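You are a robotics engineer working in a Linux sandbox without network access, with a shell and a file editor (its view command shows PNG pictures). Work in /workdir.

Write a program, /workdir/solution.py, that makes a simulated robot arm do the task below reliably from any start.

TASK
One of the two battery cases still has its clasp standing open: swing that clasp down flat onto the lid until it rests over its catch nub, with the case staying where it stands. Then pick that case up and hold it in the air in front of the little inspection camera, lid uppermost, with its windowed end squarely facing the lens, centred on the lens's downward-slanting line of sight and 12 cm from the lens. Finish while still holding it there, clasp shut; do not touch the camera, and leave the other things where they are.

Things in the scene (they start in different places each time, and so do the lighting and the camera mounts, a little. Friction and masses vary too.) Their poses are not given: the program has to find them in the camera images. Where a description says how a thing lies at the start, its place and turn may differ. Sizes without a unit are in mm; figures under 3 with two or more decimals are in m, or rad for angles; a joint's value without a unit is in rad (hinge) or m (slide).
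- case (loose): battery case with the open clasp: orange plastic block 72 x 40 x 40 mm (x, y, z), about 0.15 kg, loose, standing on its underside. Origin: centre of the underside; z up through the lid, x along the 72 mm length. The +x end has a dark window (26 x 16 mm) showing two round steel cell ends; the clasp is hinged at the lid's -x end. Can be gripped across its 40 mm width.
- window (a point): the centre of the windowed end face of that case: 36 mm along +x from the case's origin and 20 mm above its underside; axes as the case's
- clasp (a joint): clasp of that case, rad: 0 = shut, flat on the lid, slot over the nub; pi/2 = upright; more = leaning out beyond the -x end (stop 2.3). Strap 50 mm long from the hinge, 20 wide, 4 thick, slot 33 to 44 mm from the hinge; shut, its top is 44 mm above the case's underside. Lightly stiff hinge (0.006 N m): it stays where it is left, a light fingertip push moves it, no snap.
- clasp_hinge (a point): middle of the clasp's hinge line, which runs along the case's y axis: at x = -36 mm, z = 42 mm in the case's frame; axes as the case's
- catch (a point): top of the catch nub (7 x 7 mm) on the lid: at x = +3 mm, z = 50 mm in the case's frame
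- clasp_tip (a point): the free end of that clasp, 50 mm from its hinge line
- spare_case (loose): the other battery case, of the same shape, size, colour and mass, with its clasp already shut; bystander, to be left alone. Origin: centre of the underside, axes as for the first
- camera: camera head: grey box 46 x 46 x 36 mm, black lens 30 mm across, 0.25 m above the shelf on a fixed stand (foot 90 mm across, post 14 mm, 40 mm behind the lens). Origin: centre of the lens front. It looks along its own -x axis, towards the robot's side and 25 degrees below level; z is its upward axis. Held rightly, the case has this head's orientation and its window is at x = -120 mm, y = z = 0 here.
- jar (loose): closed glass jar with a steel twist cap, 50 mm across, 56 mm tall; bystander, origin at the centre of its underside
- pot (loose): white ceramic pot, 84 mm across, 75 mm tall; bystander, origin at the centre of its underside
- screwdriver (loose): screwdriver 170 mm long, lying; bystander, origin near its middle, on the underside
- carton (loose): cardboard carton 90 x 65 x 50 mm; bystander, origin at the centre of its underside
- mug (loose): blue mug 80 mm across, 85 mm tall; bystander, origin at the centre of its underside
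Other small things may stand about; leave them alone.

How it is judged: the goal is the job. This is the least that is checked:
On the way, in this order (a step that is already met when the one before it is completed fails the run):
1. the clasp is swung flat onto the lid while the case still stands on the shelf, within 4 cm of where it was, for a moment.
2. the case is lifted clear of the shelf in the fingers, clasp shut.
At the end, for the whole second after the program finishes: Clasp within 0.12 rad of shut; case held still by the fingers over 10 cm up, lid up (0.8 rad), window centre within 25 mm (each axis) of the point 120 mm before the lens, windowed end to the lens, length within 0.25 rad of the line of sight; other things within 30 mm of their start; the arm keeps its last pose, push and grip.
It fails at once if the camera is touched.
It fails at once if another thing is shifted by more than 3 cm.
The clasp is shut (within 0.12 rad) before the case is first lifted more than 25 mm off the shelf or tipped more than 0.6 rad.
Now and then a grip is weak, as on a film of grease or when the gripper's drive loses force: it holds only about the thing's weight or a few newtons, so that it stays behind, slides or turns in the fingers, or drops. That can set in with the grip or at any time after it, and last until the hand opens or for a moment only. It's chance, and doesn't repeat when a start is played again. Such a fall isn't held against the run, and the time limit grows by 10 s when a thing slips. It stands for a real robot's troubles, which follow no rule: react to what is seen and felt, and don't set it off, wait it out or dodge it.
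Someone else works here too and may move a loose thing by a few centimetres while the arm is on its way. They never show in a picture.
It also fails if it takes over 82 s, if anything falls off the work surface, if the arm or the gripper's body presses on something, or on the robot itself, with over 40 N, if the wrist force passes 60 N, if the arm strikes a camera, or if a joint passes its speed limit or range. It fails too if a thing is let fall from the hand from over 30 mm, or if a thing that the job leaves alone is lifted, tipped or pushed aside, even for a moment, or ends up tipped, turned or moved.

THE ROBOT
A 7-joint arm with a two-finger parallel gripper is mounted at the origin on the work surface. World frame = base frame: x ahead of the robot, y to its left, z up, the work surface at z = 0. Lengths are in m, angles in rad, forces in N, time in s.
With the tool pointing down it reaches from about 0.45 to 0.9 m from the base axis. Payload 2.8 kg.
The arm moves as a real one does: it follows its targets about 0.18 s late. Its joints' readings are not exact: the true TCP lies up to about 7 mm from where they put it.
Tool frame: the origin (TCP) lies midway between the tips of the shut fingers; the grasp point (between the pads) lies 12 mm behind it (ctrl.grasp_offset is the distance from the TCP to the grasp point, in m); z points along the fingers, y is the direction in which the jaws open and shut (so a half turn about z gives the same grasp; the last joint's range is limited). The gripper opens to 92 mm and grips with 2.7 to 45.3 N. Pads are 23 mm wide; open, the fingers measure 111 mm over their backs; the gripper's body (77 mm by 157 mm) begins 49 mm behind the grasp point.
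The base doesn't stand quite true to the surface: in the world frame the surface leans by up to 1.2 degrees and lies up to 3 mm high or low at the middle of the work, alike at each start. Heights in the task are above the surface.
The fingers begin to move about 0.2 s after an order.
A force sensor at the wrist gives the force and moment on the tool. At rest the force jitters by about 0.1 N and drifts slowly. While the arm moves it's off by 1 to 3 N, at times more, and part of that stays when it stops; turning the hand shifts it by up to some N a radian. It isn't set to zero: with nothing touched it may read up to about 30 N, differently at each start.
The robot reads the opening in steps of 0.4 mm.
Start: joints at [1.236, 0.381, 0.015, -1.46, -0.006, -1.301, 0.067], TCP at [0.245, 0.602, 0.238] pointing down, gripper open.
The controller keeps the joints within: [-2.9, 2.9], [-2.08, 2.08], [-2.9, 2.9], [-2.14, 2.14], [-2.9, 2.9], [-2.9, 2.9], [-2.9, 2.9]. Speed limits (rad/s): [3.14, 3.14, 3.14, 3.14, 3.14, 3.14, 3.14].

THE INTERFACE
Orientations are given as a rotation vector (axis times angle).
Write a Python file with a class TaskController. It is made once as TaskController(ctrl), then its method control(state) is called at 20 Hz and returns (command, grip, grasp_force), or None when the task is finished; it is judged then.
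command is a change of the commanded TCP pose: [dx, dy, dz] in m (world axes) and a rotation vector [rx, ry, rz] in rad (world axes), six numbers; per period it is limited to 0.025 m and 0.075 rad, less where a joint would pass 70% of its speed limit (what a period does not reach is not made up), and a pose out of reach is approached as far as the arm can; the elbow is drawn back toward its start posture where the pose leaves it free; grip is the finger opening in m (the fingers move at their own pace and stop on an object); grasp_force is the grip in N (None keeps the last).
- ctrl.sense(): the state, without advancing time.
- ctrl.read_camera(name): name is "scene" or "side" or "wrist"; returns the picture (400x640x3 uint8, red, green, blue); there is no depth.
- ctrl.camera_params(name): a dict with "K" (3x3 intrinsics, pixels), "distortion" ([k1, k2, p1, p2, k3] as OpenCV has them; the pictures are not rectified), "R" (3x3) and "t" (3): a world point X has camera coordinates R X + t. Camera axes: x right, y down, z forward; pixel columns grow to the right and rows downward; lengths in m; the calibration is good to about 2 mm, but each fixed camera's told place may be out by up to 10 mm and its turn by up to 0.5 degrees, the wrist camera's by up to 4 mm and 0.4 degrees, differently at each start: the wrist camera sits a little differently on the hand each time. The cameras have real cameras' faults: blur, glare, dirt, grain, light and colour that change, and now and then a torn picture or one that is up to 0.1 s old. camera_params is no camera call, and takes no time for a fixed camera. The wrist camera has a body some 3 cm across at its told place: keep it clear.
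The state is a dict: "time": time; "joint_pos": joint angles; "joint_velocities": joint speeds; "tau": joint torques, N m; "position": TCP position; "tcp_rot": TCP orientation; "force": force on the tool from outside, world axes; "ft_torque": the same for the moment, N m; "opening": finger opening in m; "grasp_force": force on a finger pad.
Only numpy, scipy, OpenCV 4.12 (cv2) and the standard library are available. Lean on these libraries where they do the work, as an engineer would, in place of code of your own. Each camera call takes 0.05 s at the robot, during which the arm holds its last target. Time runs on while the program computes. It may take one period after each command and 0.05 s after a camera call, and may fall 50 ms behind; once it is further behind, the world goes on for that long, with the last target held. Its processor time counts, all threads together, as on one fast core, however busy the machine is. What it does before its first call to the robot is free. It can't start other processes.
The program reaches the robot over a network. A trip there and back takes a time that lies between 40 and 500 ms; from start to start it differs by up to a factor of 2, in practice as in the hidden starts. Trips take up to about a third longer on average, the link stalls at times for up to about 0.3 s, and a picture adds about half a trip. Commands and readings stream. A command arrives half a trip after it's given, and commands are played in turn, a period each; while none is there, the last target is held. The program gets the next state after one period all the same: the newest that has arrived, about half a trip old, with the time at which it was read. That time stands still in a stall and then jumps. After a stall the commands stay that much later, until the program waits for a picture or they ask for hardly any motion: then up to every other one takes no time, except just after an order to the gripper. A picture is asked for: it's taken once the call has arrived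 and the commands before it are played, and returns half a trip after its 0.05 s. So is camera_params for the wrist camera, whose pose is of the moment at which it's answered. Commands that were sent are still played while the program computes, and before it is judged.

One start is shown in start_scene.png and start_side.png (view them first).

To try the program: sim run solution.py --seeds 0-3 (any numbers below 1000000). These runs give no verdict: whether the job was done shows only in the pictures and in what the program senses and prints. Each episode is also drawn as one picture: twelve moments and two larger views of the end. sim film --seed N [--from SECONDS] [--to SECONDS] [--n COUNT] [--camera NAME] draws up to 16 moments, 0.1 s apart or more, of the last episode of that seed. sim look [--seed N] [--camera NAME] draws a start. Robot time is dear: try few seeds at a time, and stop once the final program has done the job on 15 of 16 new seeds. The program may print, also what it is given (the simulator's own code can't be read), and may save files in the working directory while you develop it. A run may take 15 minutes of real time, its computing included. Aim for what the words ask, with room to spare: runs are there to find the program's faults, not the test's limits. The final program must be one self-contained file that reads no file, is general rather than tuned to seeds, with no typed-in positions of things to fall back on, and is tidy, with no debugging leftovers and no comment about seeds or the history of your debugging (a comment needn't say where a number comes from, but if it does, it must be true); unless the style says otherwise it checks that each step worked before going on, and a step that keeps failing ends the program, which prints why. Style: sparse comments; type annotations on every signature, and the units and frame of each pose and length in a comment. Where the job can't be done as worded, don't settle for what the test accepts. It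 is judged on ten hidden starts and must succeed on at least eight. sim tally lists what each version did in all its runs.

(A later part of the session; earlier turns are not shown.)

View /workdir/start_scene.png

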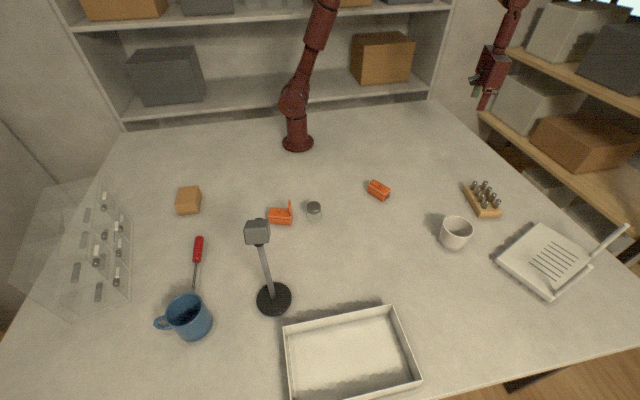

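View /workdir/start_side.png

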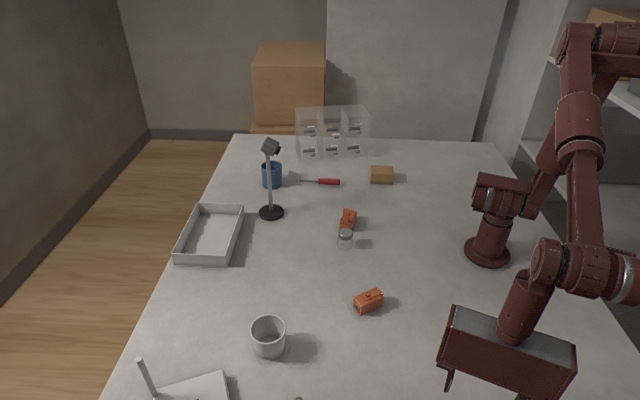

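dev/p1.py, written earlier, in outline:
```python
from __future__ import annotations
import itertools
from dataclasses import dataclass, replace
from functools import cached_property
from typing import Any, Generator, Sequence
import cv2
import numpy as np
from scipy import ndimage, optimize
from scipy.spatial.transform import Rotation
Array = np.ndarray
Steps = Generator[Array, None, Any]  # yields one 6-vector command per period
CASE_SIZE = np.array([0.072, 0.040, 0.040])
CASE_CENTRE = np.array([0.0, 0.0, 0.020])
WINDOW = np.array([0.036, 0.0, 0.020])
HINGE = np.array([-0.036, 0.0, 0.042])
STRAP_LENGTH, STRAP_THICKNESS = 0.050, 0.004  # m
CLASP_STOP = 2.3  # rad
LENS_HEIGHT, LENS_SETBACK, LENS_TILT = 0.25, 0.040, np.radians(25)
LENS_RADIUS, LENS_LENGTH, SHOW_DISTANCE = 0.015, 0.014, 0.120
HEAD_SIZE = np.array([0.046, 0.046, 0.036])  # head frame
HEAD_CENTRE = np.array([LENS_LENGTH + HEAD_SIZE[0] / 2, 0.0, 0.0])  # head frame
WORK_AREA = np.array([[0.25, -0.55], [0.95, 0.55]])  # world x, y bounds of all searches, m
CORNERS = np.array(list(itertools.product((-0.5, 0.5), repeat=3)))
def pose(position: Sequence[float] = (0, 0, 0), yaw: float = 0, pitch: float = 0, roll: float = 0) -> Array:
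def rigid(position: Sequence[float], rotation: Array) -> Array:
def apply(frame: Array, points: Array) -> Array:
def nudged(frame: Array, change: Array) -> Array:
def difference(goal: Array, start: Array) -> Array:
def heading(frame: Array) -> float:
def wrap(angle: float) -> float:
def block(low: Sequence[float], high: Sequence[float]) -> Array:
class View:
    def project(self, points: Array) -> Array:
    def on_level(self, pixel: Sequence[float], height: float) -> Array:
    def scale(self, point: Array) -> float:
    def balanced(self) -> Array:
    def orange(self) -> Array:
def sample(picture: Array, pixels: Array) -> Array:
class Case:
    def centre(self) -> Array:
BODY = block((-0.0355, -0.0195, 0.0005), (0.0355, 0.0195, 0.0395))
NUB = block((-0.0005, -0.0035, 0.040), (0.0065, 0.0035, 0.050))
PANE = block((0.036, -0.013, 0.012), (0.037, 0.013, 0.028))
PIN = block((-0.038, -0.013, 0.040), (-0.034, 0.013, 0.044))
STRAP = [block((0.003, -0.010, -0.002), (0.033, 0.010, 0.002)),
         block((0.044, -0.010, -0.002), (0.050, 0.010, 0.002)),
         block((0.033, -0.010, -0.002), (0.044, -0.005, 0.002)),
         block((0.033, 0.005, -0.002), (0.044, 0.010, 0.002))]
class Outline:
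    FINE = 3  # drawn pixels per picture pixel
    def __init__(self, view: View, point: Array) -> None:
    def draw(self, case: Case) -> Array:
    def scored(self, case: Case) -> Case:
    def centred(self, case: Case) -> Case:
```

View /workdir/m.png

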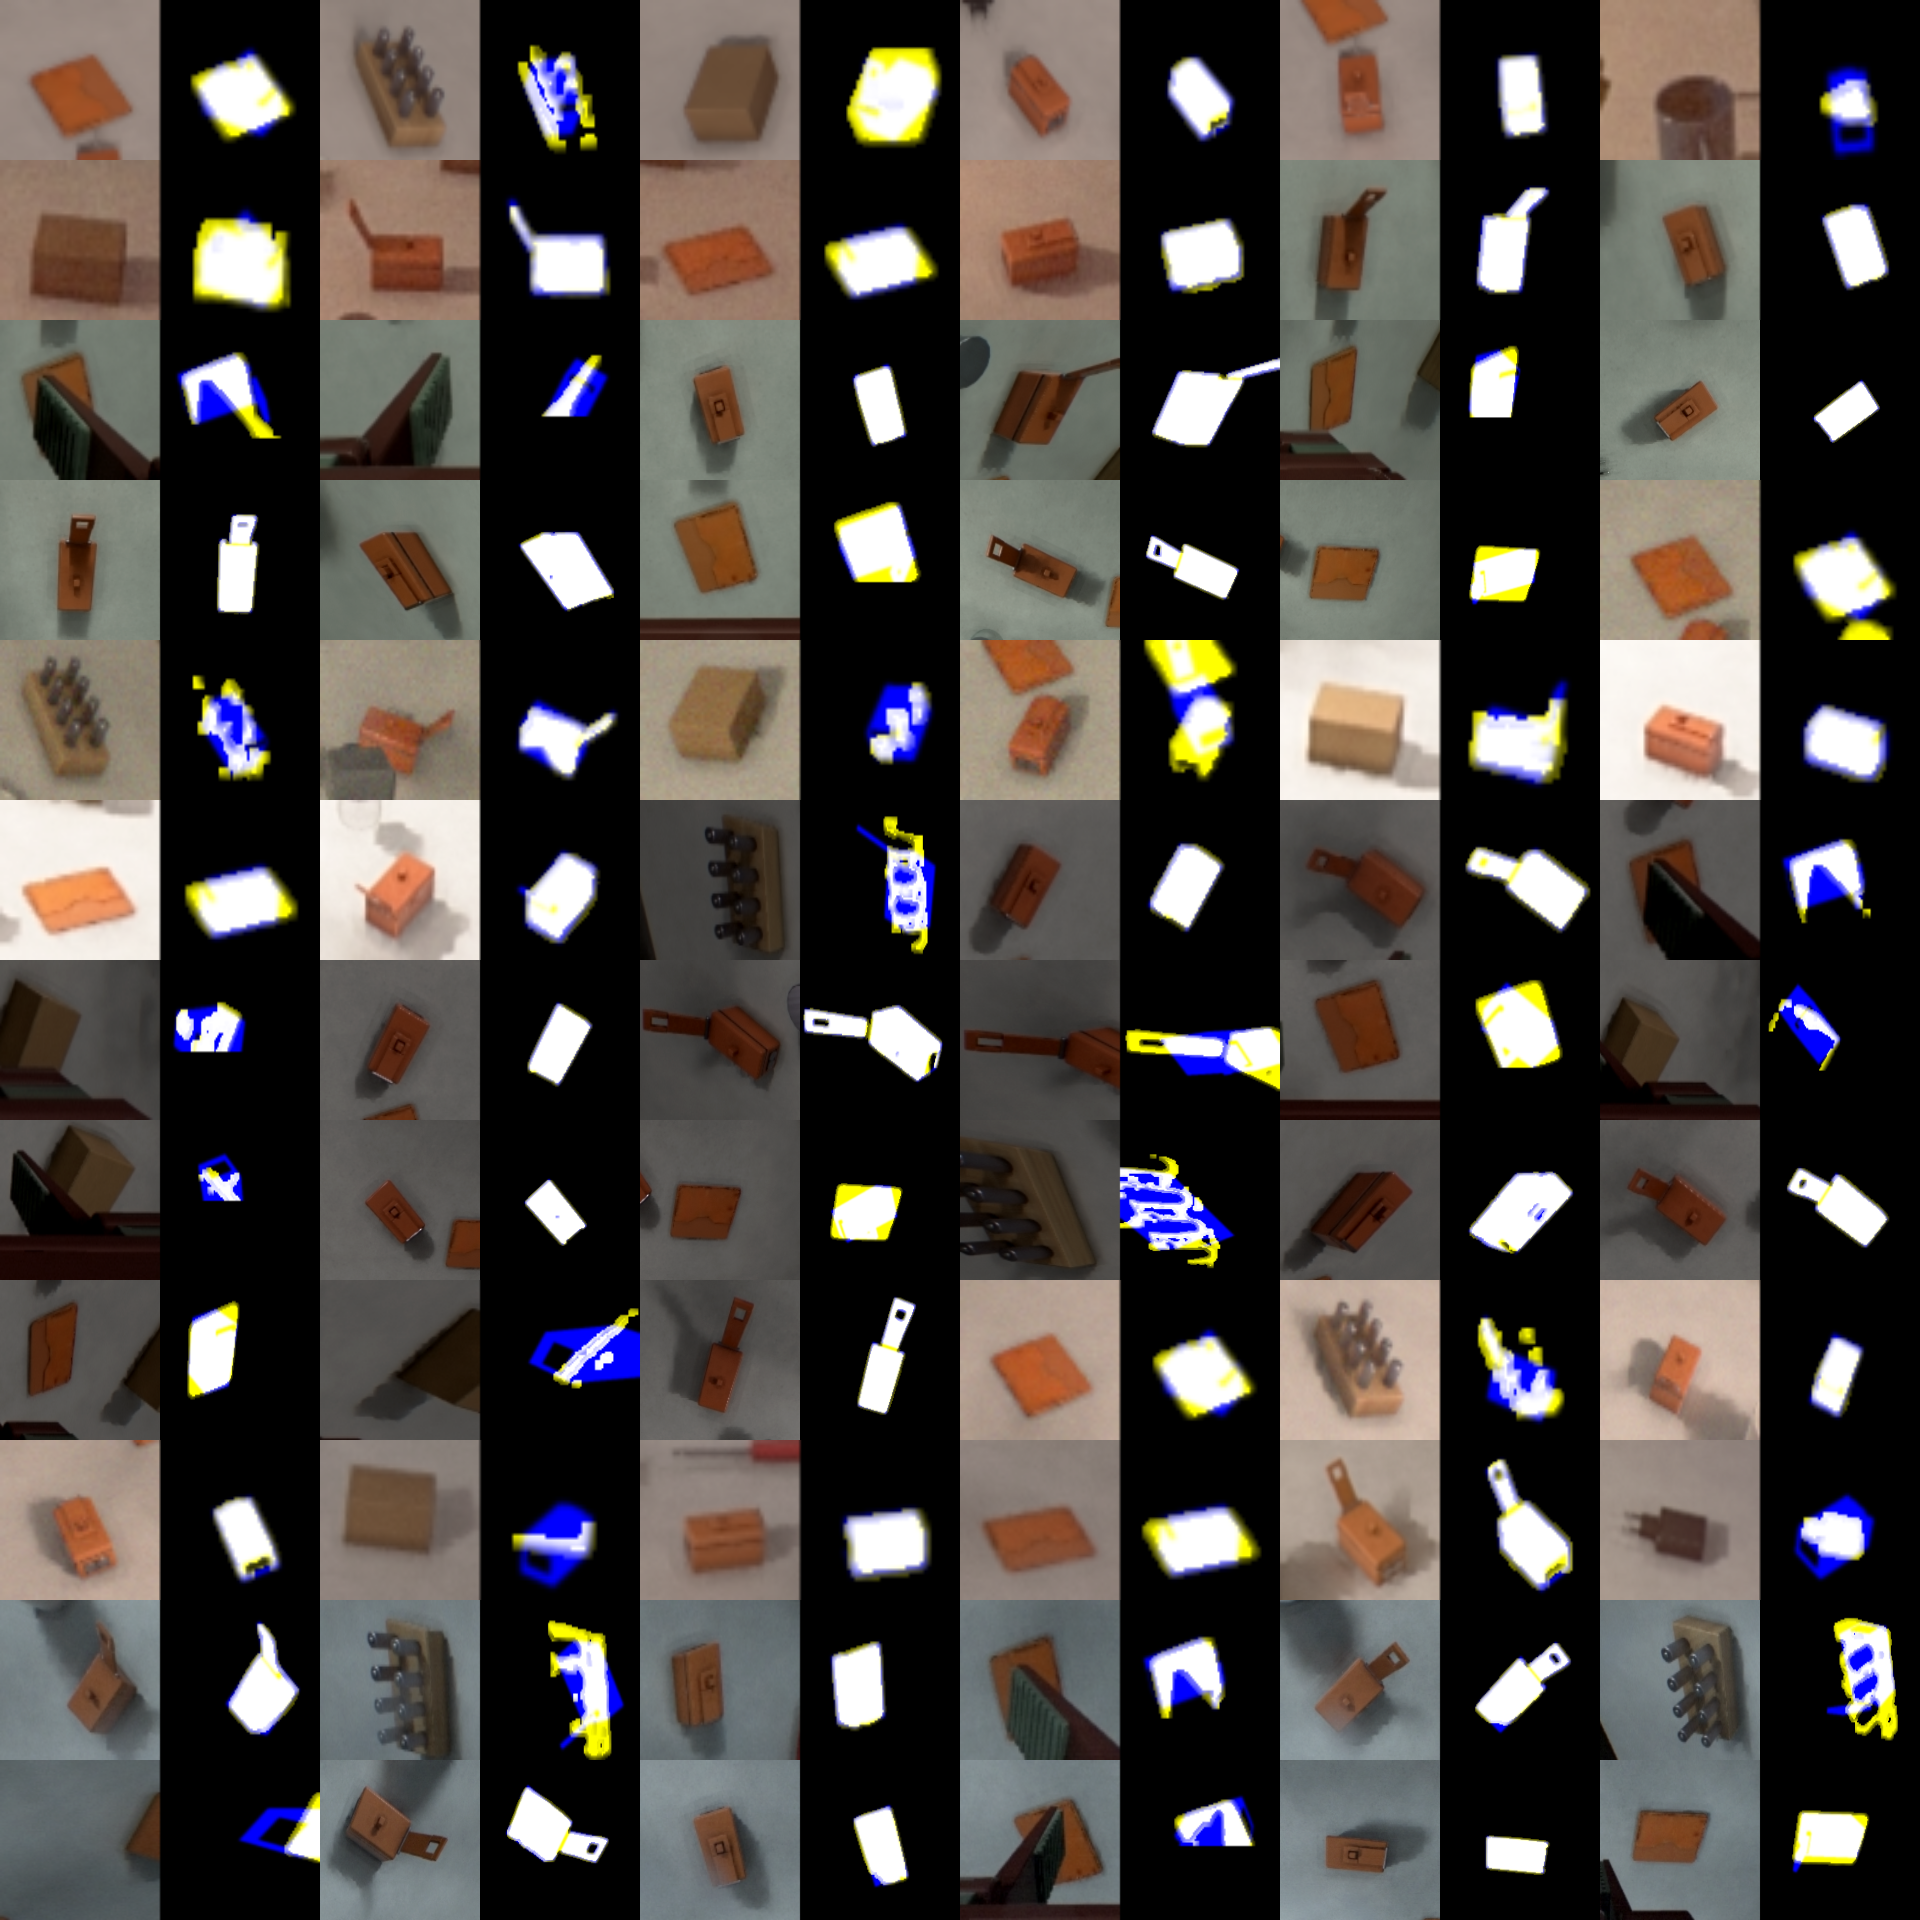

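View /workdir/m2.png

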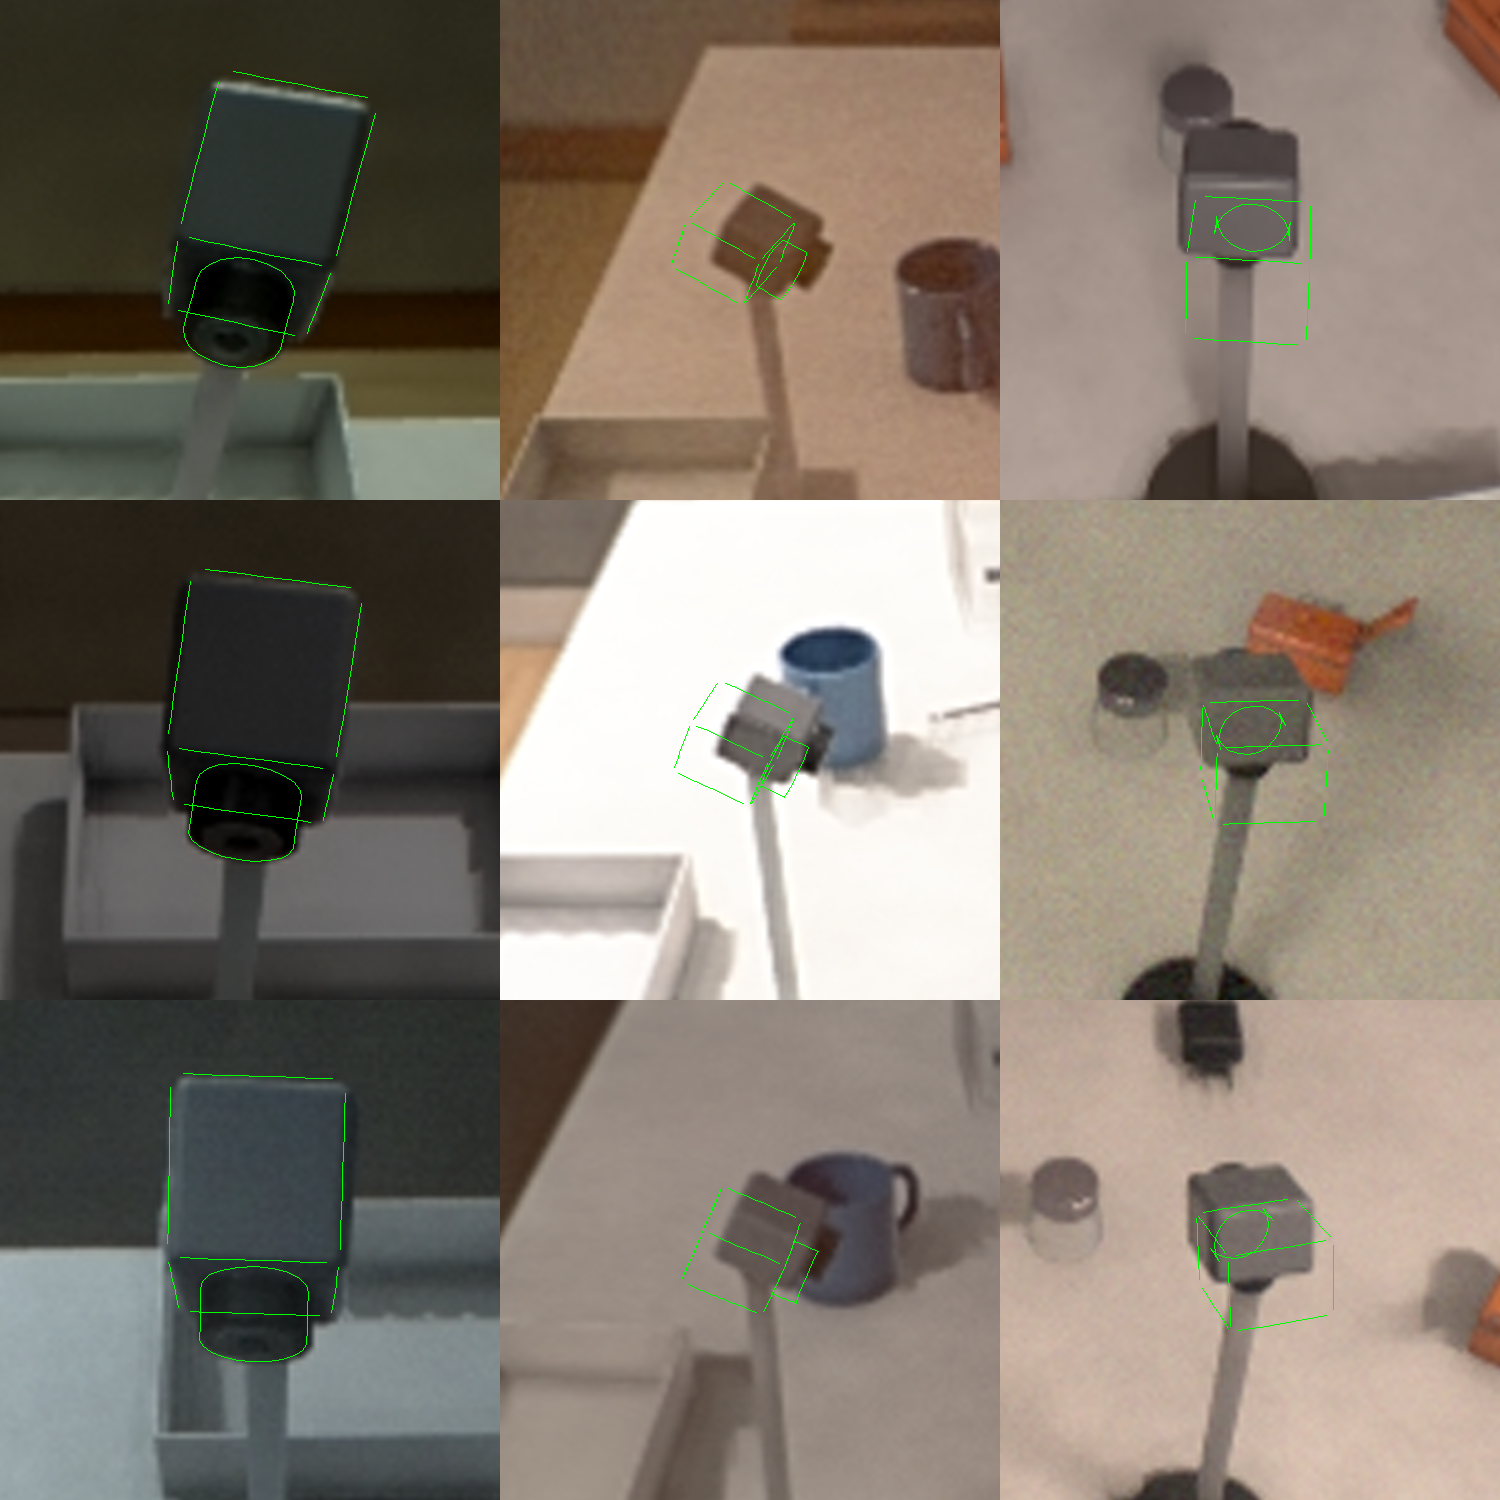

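```bash
cd /workdir; cat > dev/t2.py <<'E'
import sys;sys.path.insert(0,'dev')
import p1
from p1 import *
import pickle,glob,time
np.set_printoptions(precision=4, suppress=True,linewidth=150)
def mk(n,im,p):
    u=np.ones(im.shape[:2],np.float32)
    if n=='wrist':u[250:]=0
    return View(cv2.undistort(im,p['K'],p['distortion']),p['K'],np.linalg.inv(rigid(p['t'],p['R'])),u)
VV=[[mk(x[0],x[2],x[3]) for x in pickle.load(open(f,'rb'))[0]] for f in sorted(glob.glob('data/c_*'))]
H=[]
for size,L in [((46,46,36),10),((36,46,46),10),((36,46,46),12),((36,46,46),14),((40,46,40),12)]:
  p1.HEAD_SIZE=np.array(size)/1e3;p1.LENS_LENGTH=L/1e3;p1.HEAD_CENTRE=np.array([L+size[0]/2,0,0])/1e3
  for V in VV:
    post=find_stand(V[:2]);h,s=fit_head([V[4]],post);print(size,L,post,h[:3,3],heading(h),s)
    if (size,L)!=((36,46,46),12):continue
    for v in (V[4],V[1],V[0]):
        e=v.project(apply(h,head_edges(apply(np.linalg.inv(h),v.camera[:3,3]))));c=e.mean((0,1)).astype(int)-50
        im=cv2.warpAffine(v.image[...,::-1],np.array([[5,0,-5*c[0]],[0,5,-5*c[1]]],float),(500,500),flags=cv2.INTER_CUBIC)
        cv2.polylines(im,((e-c)*5).astype(np.int32),False,(0,255,0));H.append(im)
cv2.imwrite('m2.png',np.vstack([np.hstack(H[i:i+3]) for i in range(0,len(H),3)]))
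E
OMP_NUM_THREADS=1 OPENBLAS_NUM_THREADS=1 python3 dev/t2.py
```

View /workdir/m2.png

```text
(46, 46, 36) 10 [ 0.726 -0.018] [ 0.7428 -0.0186  0.2358] -0.2531237932728581 0.5228079460301829
(46, 46, 36) 10 [0.684 0.038] [0.6643 0.0411 0.2432] -0.16377931966884615 0.5775441293929762
(46, 46, 36) 10 [0.684 0.052] [0.6575 0.0639 0.2449] -0.008683143716335115 0.49607376910936385
(36, 46, 46) 10 [ 0.726 -0.018] [ 0.7152 -0.0104  0.2519] -0.24612071824022486 0.5033016846450283
(36, 46, 46) 10 [0.684 0.038] [0.6675 0.0408 0.2406] -0.14252375896193437 0.535869043549447
(36, 46, 46) 10 [0.684 0.052] [0.6489 0.0641 0.2541] -0.08252536365911434 0.47646646504494594
(36, 46, 46) 12 [ 0.726 -0.018] [ 0.7219 -0.0126  0.2465] -0.23337974852538285 0.4910275340171478
(36, 46, 46) 12 [0.684 0.038] [0.6673 0.041  0.2388] -0.1516279710078981 0.558603160306023
(36, 46, 46) 12 [0.684 0.052] [0.6565 0.0636 0.2446] 0.011659991053813577 0.47731028991139896
(36, 46, 46) 14 [ 0.726 -0.018] [ 0.7258 -0.0139  0.2426] -0.24815969293926213 0.48362098247636
(36, 46, 46) 14 [0.684 0.038] [0.6697 0.0405 0.2344] -0.14898812823553276 0.5498758266777496
(36, 46, 46) 14 [0.684 0.052] [0.6507 0.0644 0.2488] -0.09285718528658655 0.4652663058961191
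(40, 46, 40) 12 [ 0.726 -0.018] [ 0.7163 -0.011   0.2512] -0.23033404979059477 0.5211355529213473
(40, 46, 40) 12 [0.684 0.038] [0.6606 0.0413 0.2453] -0.116944901129892 0.6002063279677791
(40, 46, 40) 12 [0.684 0.052] [0.6483 0.0645 0.2533] -0.09230696222152039 0.5046779217959007
```

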